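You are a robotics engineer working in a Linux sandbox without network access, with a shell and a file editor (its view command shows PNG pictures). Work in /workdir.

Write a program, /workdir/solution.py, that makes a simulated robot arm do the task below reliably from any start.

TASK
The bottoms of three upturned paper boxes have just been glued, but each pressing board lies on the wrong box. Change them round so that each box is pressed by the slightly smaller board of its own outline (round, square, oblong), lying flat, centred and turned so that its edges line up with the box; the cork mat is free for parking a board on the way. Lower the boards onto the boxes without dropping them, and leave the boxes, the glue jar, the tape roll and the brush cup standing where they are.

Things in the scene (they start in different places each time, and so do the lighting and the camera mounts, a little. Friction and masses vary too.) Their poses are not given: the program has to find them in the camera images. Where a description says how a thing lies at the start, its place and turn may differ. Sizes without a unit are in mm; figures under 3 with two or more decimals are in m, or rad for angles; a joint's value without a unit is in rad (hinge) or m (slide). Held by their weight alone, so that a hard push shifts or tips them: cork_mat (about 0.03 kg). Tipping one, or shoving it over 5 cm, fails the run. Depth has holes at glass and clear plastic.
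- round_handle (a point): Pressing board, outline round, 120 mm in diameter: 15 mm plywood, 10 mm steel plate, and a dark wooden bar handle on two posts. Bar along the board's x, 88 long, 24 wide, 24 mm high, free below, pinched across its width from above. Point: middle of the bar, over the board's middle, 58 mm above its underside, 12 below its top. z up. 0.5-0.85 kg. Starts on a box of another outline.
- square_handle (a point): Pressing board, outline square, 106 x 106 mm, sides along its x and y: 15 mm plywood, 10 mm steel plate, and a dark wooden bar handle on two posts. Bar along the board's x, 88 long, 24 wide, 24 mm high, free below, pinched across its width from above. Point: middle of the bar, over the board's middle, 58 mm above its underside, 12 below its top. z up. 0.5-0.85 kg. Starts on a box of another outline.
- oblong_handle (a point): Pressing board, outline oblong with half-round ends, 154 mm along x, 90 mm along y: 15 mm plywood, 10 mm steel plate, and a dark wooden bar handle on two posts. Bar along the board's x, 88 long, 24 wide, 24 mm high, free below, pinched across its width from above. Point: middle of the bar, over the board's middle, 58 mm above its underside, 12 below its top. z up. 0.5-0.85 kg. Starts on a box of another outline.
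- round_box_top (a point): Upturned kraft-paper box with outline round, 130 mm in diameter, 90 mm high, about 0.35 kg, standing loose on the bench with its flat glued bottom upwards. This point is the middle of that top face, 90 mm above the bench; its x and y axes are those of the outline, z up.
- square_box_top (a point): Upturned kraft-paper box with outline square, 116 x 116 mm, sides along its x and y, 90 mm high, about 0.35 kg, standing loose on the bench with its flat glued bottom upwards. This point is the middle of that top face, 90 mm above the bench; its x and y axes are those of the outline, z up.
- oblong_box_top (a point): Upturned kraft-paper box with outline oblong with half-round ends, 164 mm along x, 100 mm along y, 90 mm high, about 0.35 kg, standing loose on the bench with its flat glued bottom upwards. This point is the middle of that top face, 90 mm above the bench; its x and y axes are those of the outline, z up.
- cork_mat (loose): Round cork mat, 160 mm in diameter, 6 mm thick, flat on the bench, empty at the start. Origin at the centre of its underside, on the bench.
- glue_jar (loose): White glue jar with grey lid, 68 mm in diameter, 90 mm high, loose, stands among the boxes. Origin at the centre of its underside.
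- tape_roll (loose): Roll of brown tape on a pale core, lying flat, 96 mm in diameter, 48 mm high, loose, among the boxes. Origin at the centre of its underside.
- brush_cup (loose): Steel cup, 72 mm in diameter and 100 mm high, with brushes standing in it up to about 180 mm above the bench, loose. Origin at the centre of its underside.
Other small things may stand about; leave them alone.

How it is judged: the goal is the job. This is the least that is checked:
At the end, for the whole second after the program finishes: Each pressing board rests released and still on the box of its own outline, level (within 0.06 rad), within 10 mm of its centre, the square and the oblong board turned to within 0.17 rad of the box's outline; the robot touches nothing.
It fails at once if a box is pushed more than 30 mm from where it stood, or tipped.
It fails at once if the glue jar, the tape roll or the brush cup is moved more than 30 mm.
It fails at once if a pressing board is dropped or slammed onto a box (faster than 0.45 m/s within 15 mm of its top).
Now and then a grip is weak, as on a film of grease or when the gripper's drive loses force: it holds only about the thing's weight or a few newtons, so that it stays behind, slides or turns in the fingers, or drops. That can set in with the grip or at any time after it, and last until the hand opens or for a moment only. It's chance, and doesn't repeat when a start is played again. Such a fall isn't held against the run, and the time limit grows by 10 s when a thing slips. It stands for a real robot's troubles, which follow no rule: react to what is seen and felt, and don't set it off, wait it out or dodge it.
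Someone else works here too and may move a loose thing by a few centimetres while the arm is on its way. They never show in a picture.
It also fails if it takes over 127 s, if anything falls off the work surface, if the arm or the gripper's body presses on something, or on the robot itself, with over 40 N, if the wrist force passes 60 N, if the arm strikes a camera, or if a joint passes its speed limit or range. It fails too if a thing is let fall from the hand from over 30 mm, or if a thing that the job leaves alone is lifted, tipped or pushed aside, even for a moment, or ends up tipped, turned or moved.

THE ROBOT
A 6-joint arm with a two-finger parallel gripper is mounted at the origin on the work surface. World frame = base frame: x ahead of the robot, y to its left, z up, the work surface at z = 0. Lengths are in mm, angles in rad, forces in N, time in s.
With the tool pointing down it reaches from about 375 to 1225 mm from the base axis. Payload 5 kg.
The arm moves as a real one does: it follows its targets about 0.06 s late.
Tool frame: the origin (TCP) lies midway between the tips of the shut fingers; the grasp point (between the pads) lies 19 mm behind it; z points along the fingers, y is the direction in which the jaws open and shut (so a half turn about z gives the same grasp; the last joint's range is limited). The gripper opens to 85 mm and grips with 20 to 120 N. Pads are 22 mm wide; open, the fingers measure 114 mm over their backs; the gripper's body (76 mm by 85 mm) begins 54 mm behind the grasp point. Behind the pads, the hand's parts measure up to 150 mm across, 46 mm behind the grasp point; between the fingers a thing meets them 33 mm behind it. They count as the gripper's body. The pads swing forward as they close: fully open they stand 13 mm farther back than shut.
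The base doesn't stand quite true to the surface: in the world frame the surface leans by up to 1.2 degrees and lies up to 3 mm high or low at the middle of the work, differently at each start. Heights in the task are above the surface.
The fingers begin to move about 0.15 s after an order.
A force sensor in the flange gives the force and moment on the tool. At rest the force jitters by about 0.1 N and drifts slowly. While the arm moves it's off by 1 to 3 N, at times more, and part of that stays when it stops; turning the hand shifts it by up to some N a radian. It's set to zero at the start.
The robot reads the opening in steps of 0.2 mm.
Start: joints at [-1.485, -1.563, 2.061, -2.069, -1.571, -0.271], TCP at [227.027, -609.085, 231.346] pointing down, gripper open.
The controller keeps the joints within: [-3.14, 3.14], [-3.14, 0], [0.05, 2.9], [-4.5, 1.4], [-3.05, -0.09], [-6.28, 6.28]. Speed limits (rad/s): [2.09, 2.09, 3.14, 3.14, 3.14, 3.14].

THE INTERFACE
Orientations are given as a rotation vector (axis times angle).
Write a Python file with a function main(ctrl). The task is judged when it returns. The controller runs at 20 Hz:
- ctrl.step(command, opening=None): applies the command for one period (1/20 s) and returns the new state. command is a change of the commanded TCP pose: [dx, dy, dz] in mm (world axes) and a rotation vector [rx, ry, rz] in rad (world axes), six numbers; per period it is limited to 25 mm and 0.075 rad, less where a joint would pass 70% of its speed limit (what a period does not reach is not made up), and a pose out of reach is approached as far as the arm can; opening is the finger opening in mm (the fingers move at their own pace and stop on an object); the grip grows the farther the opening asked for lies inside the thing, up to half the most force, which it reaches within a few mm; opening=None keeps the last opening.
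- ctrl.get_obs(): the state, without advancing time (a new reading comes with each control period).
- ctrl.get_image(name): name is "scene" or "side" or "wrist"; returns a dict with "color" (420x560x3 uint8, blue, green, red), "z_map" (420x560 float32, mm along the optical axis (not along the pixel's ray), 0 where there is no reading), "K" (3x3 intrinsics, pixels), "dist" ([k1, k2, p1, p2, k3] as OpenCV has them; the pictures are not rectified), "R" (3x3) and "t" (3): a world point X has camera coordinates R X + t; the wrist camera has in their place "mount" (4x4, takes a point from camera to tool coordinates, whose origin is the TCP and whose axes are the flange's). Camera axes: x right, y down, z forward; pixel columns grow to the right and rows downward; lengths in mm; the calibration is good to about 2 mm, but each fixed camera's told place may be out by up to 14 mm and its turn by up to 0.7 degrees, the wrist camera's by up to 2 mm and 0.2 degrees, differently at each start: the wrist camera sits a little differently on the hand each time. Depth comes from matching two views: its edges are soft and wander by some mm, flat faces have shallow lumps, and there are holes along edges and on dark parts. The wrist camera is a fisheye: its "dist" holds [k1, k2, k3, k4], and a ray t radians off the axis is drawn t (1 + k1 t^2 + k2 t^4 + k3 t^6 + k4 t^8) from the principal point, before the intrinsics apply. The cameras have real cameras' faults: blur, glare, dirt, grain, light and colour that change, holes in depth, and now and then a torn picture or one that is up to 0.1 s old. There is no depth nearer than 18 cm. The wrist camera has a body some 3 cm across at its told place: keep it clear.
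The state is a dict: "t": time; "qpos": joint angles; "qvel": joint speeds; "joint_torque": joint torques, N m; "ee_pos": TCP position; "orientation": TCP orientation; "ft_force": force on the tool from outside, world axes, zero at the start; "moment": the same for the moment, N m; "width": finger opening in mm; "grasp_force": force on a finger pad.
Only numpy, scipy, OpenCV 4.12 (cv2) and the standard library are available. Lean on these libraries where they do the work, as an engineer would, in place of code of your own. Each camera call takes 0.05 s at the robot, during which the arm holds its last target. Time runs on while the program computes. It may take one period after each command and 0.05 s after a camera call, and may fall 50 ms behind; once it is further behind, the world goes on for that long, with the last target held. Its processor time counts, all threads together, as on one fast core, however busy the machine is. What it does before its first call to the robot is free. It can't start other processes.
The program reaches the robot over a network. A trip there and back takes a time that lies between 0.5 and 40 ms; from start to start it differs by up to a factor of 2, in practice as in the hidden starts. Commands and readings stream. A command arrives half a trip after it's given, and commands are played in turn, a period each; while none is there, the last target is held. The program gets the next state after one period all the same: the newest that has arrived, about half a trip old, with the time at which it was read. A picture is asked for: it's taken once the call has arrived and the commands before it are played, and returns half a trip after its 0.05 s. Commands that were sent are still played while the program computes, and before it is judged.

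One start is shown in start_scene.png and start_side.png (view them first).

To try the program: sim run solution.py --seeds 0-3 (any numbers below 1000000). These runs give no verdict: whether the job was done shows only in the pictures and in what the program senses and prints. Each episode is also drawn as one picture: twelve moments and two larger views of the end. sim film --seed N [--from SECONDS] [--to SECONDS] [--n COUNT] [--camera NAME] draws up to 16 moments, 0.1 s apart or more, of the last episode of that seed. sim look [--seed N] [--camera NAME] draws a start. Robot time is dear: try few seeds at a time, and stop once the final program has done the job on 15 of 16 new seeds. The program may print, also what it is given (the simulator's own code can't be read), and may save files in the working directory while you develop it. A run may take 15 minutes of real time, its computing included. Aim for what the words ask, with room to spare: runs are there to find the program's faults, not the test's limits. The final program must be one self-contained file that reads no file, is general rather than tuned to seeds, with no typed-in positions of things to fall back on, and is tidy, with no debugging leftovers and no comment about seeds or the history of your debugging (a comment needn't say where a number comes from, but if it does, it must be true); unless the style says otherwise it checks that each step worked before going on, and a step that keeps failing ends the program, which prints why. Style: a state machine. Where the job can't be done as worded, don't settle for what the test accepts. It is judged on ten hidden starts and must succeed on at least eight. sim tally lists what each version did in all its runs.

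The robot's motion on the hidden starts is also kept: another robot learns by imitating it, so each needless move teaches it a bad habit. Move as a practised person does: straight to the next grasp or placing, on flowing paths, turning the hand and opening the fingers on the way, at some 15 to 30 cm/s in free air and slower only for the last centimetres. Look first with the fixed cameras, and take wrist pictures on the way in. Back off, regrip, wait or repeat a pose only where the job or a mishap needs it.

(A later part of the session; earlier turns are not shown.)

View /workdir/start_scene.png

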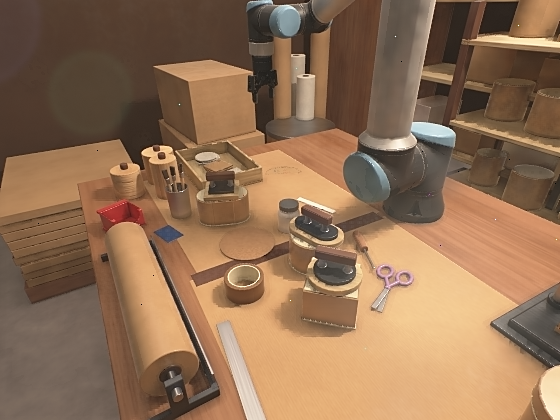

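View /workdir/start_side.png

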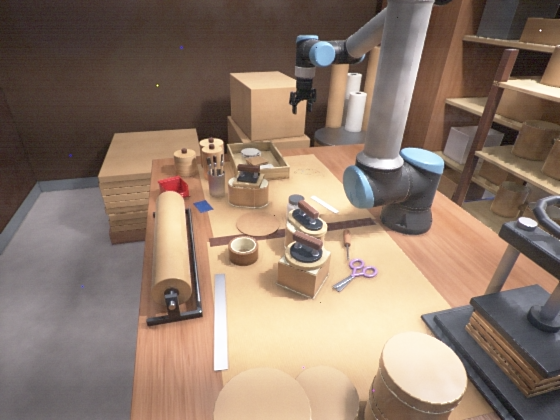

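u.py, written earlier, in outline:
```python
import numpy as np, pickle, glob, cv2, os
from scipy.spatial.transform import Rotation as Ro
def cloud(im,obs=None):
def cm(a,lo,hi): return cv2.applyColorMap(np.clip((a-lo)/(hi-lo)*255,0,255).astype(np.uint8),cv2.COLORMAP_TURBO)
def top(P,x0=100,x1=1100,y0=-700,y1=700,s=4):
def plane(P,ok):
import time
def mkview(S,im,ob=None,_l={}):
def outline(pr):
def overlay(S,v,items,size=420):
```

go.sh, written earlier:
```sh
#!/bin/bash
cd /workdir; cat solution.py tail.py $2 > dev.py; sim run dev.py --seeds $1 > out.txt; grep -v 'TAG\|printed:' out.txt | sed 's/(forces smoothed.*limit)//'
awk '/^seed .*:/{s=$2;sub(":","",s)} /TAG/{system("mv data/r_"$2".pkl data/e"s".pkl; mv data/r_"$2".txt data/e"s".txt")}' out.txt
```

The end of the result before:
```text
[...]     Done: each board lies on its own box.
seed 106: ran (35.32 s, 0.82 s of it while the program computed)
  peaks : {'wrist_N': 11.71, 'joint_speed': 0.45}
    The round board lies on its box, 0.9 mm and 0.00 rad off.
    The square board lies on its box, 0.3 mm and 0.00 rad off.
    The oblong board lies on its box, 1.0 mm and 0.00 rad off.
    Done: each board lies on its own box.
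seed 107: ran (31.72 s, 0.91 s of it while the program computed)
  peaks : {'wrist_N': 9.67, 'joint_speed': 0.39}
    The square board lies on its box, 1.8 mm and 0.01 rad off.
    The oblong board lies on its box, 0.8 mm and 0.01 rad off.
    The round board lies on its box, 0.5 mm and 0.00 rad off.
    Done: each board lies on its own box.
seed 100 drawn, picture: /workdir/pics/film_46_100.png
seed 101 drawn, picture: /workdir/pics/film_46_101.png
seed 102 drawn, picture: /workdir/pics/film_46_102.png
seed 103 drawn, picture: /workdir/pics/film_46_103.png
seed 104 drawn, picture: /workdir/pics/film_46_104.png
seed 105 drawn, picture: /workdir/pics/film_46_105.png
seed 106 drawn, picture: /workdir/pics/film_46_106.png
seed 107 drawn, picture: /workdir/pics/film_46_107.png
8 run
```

```bash
cd /workdir; sim run solution.py --seeds 108-115 | sed 's/(forces smoothed.*limit)//' | grep -v 'printed\|drawn'
python3 - <<'E'
from u import *
for f,R in(('a.png',range(100,108)),('b.png',range(108,116))):
    o=[]
    for s in R:
        im=cv2.imread(sorted(glob.glob('pics/film_*_%d.png'%s),key=os.path.getmtime)[-1])
        c=lambda a:cv2.resize(a,(330,340),interpolation=cv2.INTER_CUBIC)
        a=np.hstack([c(im[65:225,80:245]),c(im[515:675,980:1145]),c(im[820:1060,790:1020])]);cv2.putText(a,str(s),(5,20),0,.7,(255,255,255),2);o.append(a)
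    sheet(o,2,f)
E
sim tally | tail -8
```

View /workdir/a.png

View /workdir/b.png

```text
seed 108: ran (33.3 s, 0.78 s of it while the program computed)
  peaks : {'wrist_N': 10.36, 'joint_speed': 0.34}
    The round board lies on its box, 0.1 mm and 0.00 rad off.
    The square board lies on its box, 1.3 mm and 0.00 rad off.
    The oblong board lies on its box, 0.7 mm and 0.00 rad off.
    Done: each board lies on its own box.
seed 109: ran (32.73 s, 0.86 s of it while the program computed)
  peaks : {'wrist_N': 12.21, 'joint_speed': 0.26}
    The square board lies on its box, 1.0 mm and 0.01 rad off.
    The oblong board lies on its box, 1.2 mm and 0.02 rad off.
    The round board lies on its box, 0.6 mm and 0.00 rad off.
    Done: each board lies on its own box.
seed 110: ran (35.96 s, 0.87 s of it while the program computed)
  peaks : {'wrist_N': 15.09, 'joint_speed': 0.38}
    The round board lies on its box, 0.9 mm and 0.00 rad off.
    The square board lies on its box, 0.6 mm and 0.01 rad off.
    The oblong board lies on its box, 0.3 mm and 0.01 rad off.
    Done: each board lies on its own box.
seed 111: ran (34.9 s, 0.87 s of it while the program computed)
  peaks : {'wrist_N': 11.86, 'joint_speed': 0.33}
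    The oblong board lies on its box, 1.1 mm and 0.01 rad off.
    The round board lies on its box, 0.6 mm and 0.00 rad off.
    The square board lies on its box, 0.7 mm and 0.00 rad off.
    Done: each board lies on its own box.
seed 112: ran (33.41 s, 0.96 s of it while the program computed)
  peaks : {'wrist_N': 12.09, 'joint_speed': 0.43}
    The oblong board lies on its box, 0.7 mm and 0.00 rad off.
    The round board lies on its box, 0.8 mm and 0.00 rad off.
    The square board lies on its box, 0.2 mm and 0.00 rad off.
    Done: each board lies on its own box.
seed 113: ran (33.28 s, 0.92 s of it while the program computed)
  peaks : {'wrist_N': 11.53, 'joint_speed': 0.45}
    The round board lies on its box, 1.2 mm and 0.00 rad off.
    The square board lies on its box, 1.1 mm and 0.00 rad off.
    The oblong board lies on its box, 1.7 mm and 0.01 rad off.
    Done: each board lies on its own box.
seed 114: ran (32.12 s, 0.91 s of it while the program computed)
  peaks : {'wrist_N': 10.79, 'joint_speed': 0.45}
    The square board lies on its box, 1.0 mm and 0.01 rad off.
    The oblong board lies on its box, 0.2 mm and 0.00 rad off.
    The round board lies on its box, 0.5 mm and 0.00 rad off.
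    Done: each board lies on its own box.
seed 115: stopped at 7.37 s: the force at the wrist passed 60 N (7.37 s, 0.72 s of it while the program computed)
  peaks : {'wrist_N': 62.56, 'joint_speed': 0.26}
8 run
version 6, dev.py: 4 runs, on seeds 0-3; peak wrist force 13 N, highest fall 0 mm, largest shift of a thing to be left alone 0 mm
version 7, dev.py: 4 runs, on seeds 1-4; peak wrist force 13 N, highest fall 0 mm, largest shift of a thing to be left alone 1 mm
version 8, dev.py: 8 runs, on seeds 10-17; peak wrist force 13 N, highest fall 0 mm, largest shift of a thing to be left alone 0 mm
version 9, dev.py: 4 runs, on seeds 20-23; peak wrist force 12 N, highest fall 124 mm, largest shift of a thing to be left alone 62 mm
version 10, dev.py: 3 runs, on seeds 24-26; peak wrist force 20 N, highest fall 0 mm, largest shift of a thing to be left alone 0 mm
version 11, dev.py: 2 runs, on seeds 27-28; peak wrist force 11 N, highest fall 5 mm, largest shift of a thing to be left alone 30 mm
version 12, dev.py: 1 runs, on seeds 27; peak wrist force 12 N, highest fall 0 mm, largest shift of a thing to be left alone 0 mm
version 13, solution.py as it stands: 16 runs, on seeds 100-115; peak wrist force 63 N, highest fall 0 mm, largest shift of a thing to be left alone 0 mm
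```

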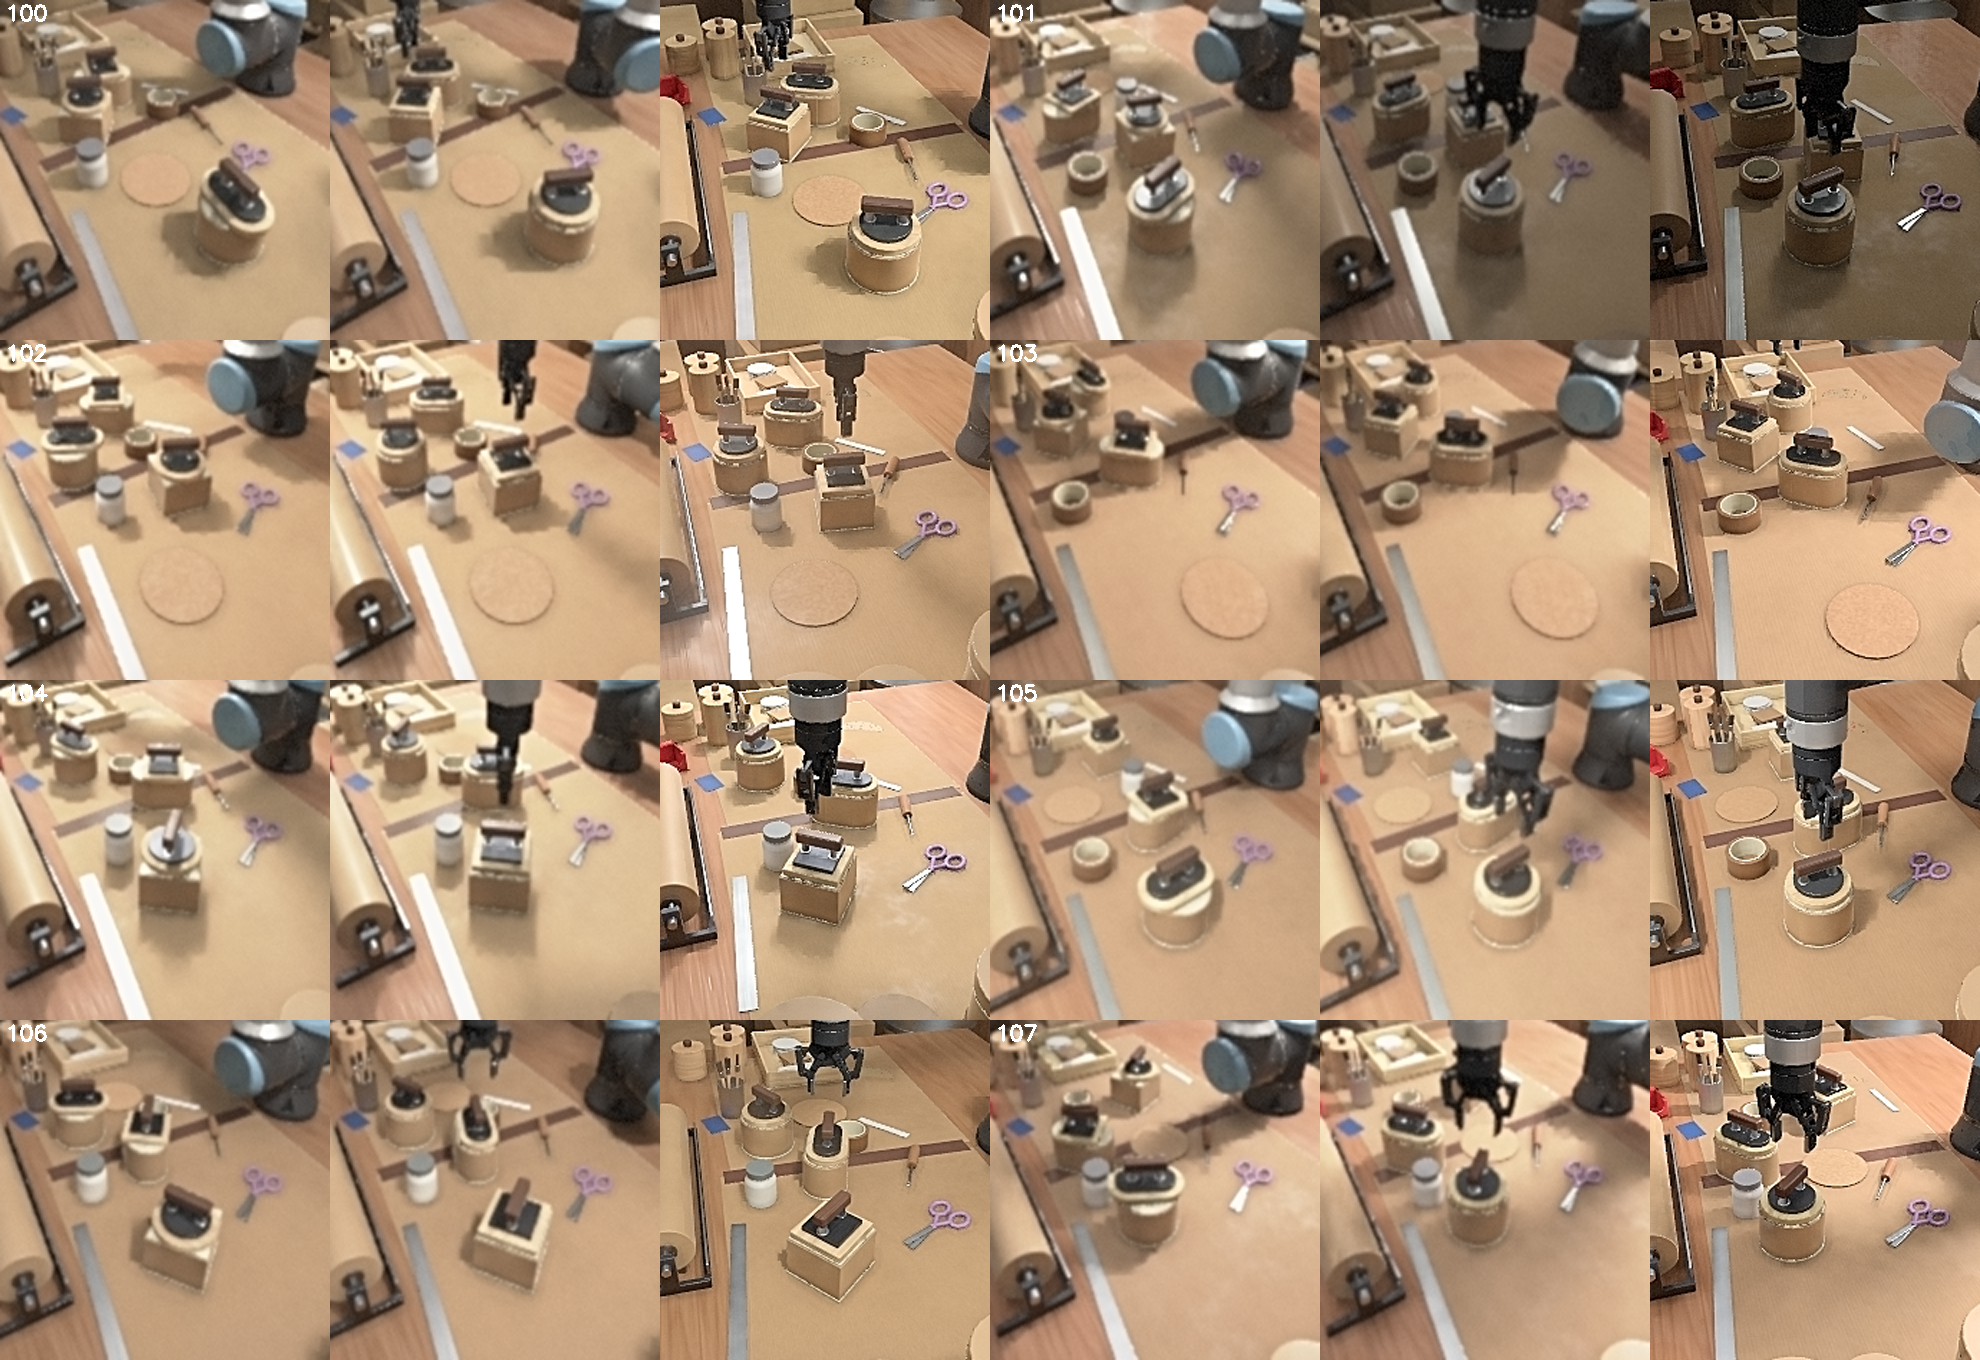

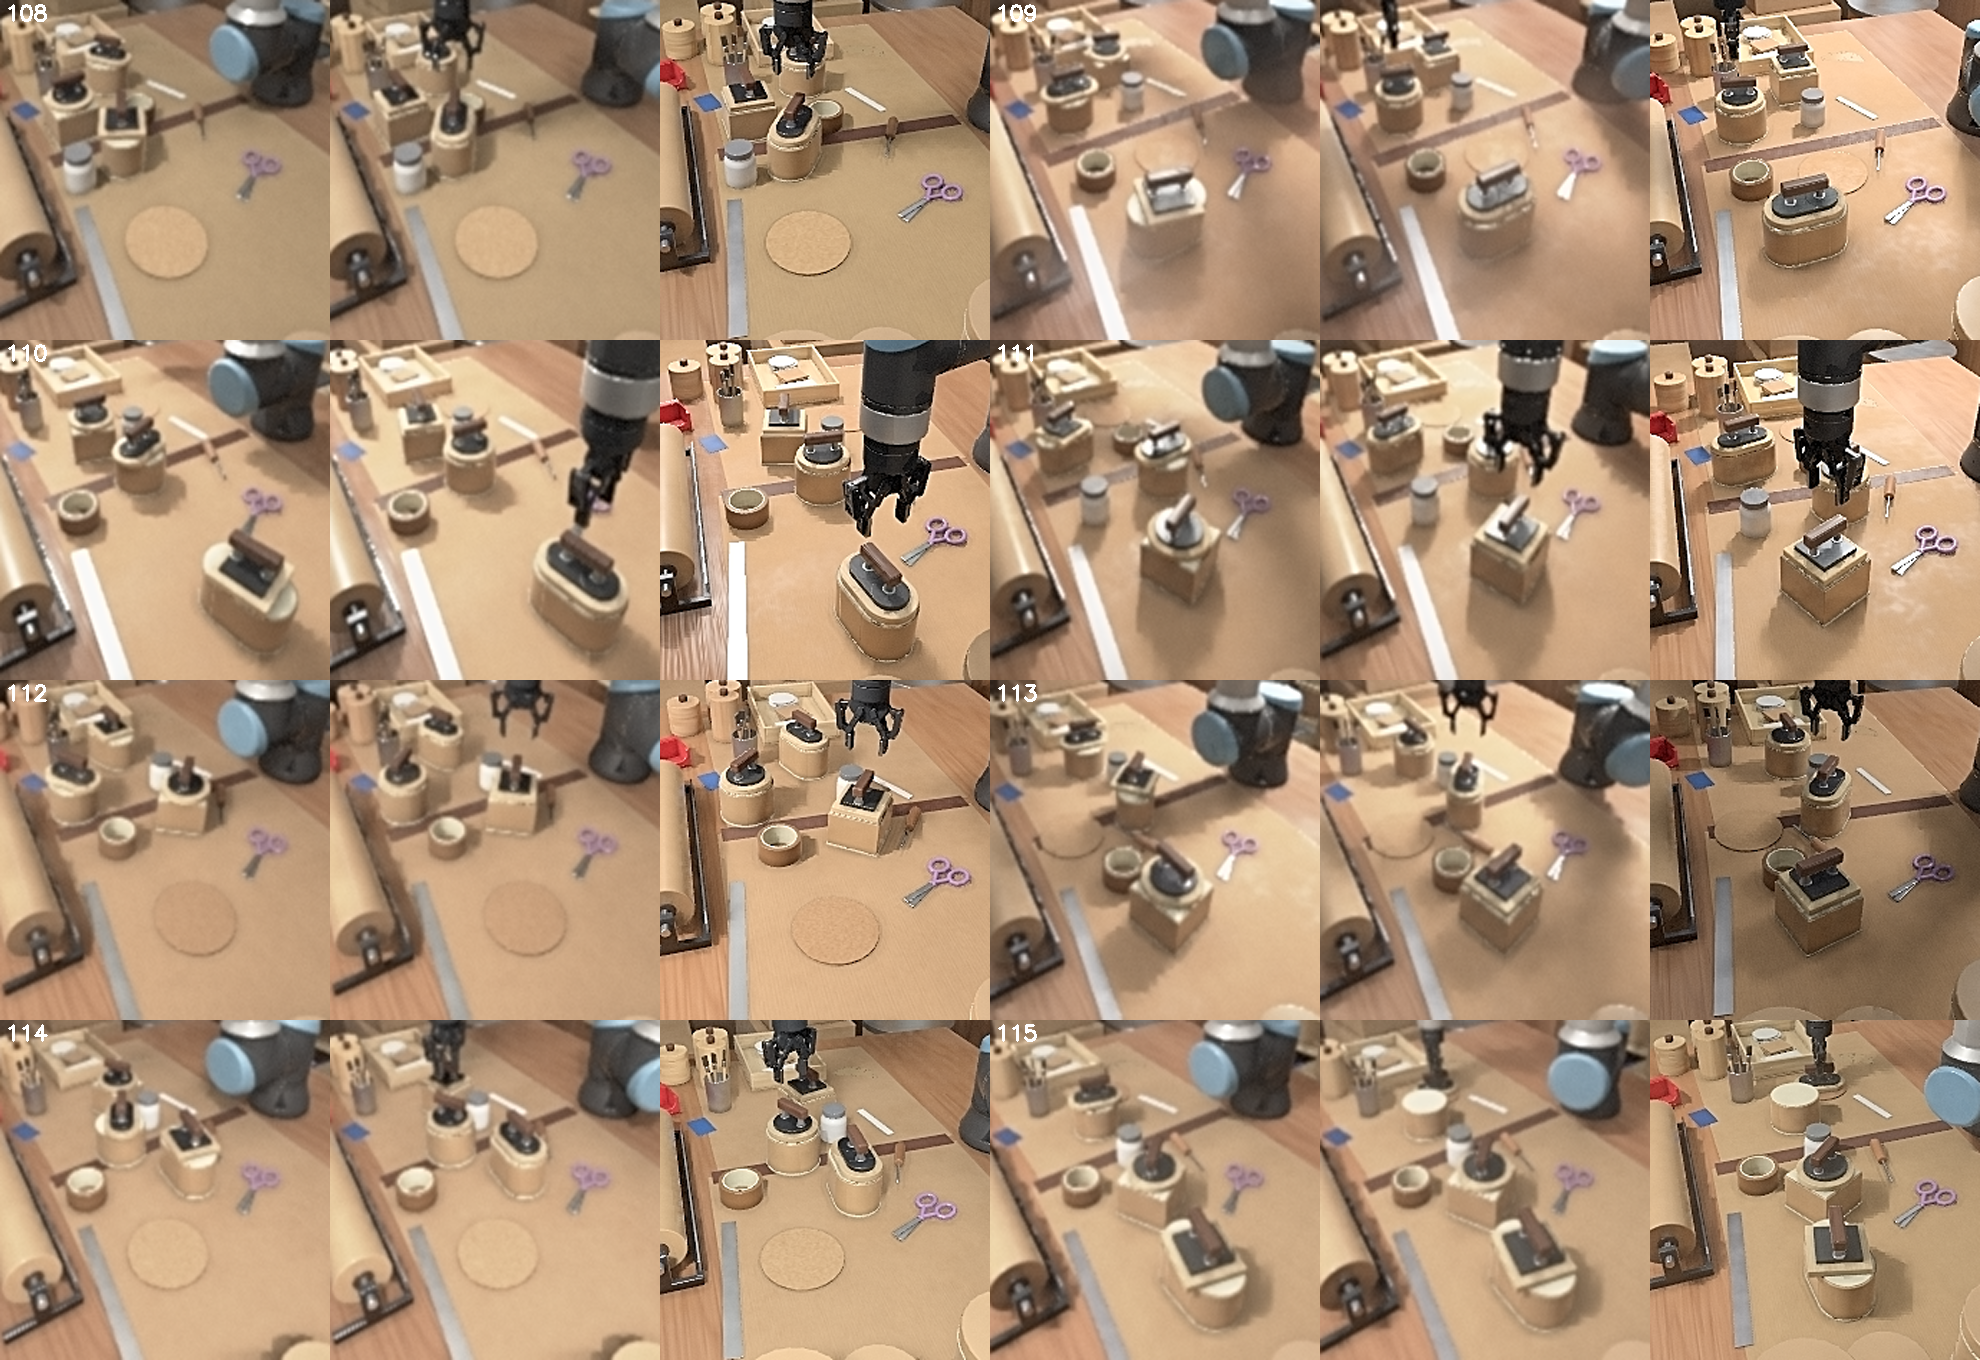

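```bash
cd /workdir; f=$(sim film --seed 115 --from 5.6 --to 7.4 --n 9 --camera wrist | grep -o '/workdir.*png'); cp $f a.png; ./go.sh 115; ls data | grep r_; head -60 data/e115.txt data/r_*.txt
```

View /workdir/a.png

```text
seed 115: ran (37.38 s, 0.87 s of it while the program computed)
  peaks : {'wrist_N': 10.46, 'joint_speed': 0.4}
    The round board lies on its box, 0.3 mm and 0.00 rad off.
    The square board lies on its box, 1.1 mm and 0.00 rad off.
    The oblong board lies on its box, 1.4 mm and 0.01 rad off.
    Done: each board lies on its own box.
seed 115 drawn, picture: /workdir/pics/film_55_115.png
1 run
==> data/e115.txt <==
0.00 == SURVEY 
0.07 look 0 scene [ 227.03 -609.08  231.33   -1.21] benchz -4.4 stale [0. 0. 0.]
0.17 look 1 side [ 227.03 -609.08  231.35   -1.21] benchz -13.6 stale [0. 0. 0.]
0.17 round box [ 510.22 -181.19    0.     -0.  ] [671.18 613.86 509.92]
0.17 square box [543.56 158.99   0.     0.53] [466.37 691.8  414.02]
0.17 oblong box [584.57 369.27   0.    -1.53] [337.48 248.65 555.06]
0.17 oblong board [ 510.22 -181.19   90.      0.  ] [1183.92 1141.98 1212.86]
0.17 round board [543.56 158.99  90.     0.87] [1115.53 1035.26  923.35]
0.17 square board [584.57 369.27  90.     1.4 ] [1028.42 1100.37  983.19]
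0.17 mat [ 352. -374.]
0.93 look 2 wrist [ 227.03 -609.08  231.34   -1.21] benchz 5.0 stale [-0. -0. -0.]
0.93 == CHOOSE 
0.93 == REACH oblong
2.82 look 3 wrist [ 446.51 -277.32  251.01   -0.27] benchz -2.5 stale [12.44 25.93  0.02]
2.82    sight oblong board [ 504.39 -162.35   90.     -0.2 ] off [ -5.83  18.84 -10.18] rim 0.70 conf 5
2.82       -> True [ 504.01 -165.37   90.     -0.18] [3.14 8.81 2.03]
2.99    sight round box [ 503.39 -168.9     0.      0.  ] off [-6.83 12.3  -0.  ] rim 0.26 conf 13
2.99       -> True [ 502.97 -172.82    0.     -0.  ] [4.25 9.05 5.02]
3.04    mat True [ 382. -332.]
3.63 look 4 wrist [ 504.61 -164.3   222.99   -0.18] benchz -3.5 stale [  1.61   4.7  -11.81]
3.63    sight oblong board [ 503.41 -160.94   90.     -0.18] off [-0.59  4.43  0.3 ] rim 0.88 conf 1
3.63       -> True [ 504.05 -161.52   90.     -0.18] [1.82 2.95 1.34]
3.73    sight round box [ 505.43 -166.09    0.     -0.  ] off [ 2.46  6.73 -0.  ] rim 0.32 conf 0
3.73       -> True [ 504.77 -166.93    0.      0.  ] [2.88 3.38 5.05]
3.83    sight square box [538.33 175.18   0.     0.55] off [-5.22 16.2   0.75] rim 0.33 conf 0
3.83       -> True [538.43 174.29   0.     0.54] [4.   3.79 1.66]
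3.93    sight round board [536.04 176.67  90.     0.74] off [-7.52 17.68 -6.49] rim 0.69 conf 0
3.93       -> True [535.99 175.77  90.     0.78] [3.54 3.49 2.84]
3.98    mat True [ 382. -332.]
4.38 == GRIP oblong
4.83 == CARRY oblong
5.68 look 5 wrist [ 483.6  -189.24  156.73   -0.18] benchz -3.1 stale [ -9.37 -13.05  -0.14]
5.68    mat True [ 382. -332.]
6.78 look 6 wrist [ 381.68 -330.93  105.27   -0.18] benchz -2.1 stale [ -0.32  -0.06 -16.64]
6.78    mat True [ 382. -332.]
6.78 == LOWER oblong
8.08    touch gap 0.7 hang 39.0 [-5.85 -5.53  2.21  8.41 10.31  4.18]
8.08 == RELEASE oblong
8.33 == CHOOSE oblong
8.33 == REACH round
11.32 look 7 wrist [536.45 176.77 220.73   0.78] benchz -5.6 stale [  0.43   4.28 -11.31]
11.32    sight round board [534.61 177.6   90.     0.74] off [-1.38  1.83 -2.11] rim 0.84 conf 0
11.32       -> True [535.08 176.82  90.     0.76] [1.9  2.15 2.13]
11.43    sight square box [537.62 176.3    0.     0.53] off [-0.81  2.02 -0.9 ] rim 0.29 conf 0
11.43       -> True [538.05 175.36   0.     0.54] [2.31 2.53 1.21]
11.53    sight oblong box [581.82 388.78   0.    -1.55] off [-2.75 19.52 -0.71] rim 0.21 conf 0
11.53       -> True [581.89 386.39   0.    -1.51] [2.96 4.82 4.92]
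11.62    sight square board [584.12 390.98  90.     1.33] off [-0.44 21.71 -3.45] rim 0.89 conf 0
11.62       -> True [584.15 390.24  90.     1.33] [2.31 2.9  1.69]
12.07 == GRIP round
12.53 == CARRY round
14.42 look 8 scene [ 508.51 -126.25  187.67    0.76] benchz -4.1 stale [0. 0. 0.]
14.42    sight round box [ 511.88 -182.01    0.      0.  ] off [  7.11 -15.07  -0.  ] rim 0.45 conf 24
14.42    seems False [ 510.22 -181.19    0.     -0.  ]
14.91 look 9 wrist [ 504.78 -165.73  158.21    0.76] benchz -3.3 stale [ -0.33  -1.37 -12.57]
14.91    sight round box [ 503.18 -165.8     0.      0.  ] off [-1.59  1.13  0.  ] rim 0.17 conf 0
14.91       -> True [ 504.37 -166.77    0.      0.  ] [2.3  2.51 5.07]
14.91 == LOWER round
16.16    touch gap -0.0 hang 39.0 [-5.15 -3.43  3.35  7.53  8.02  4.11]
16.16 == RELEASE round
head: cannot open 'data/r_*.txt' for reading: No such file or directory
```

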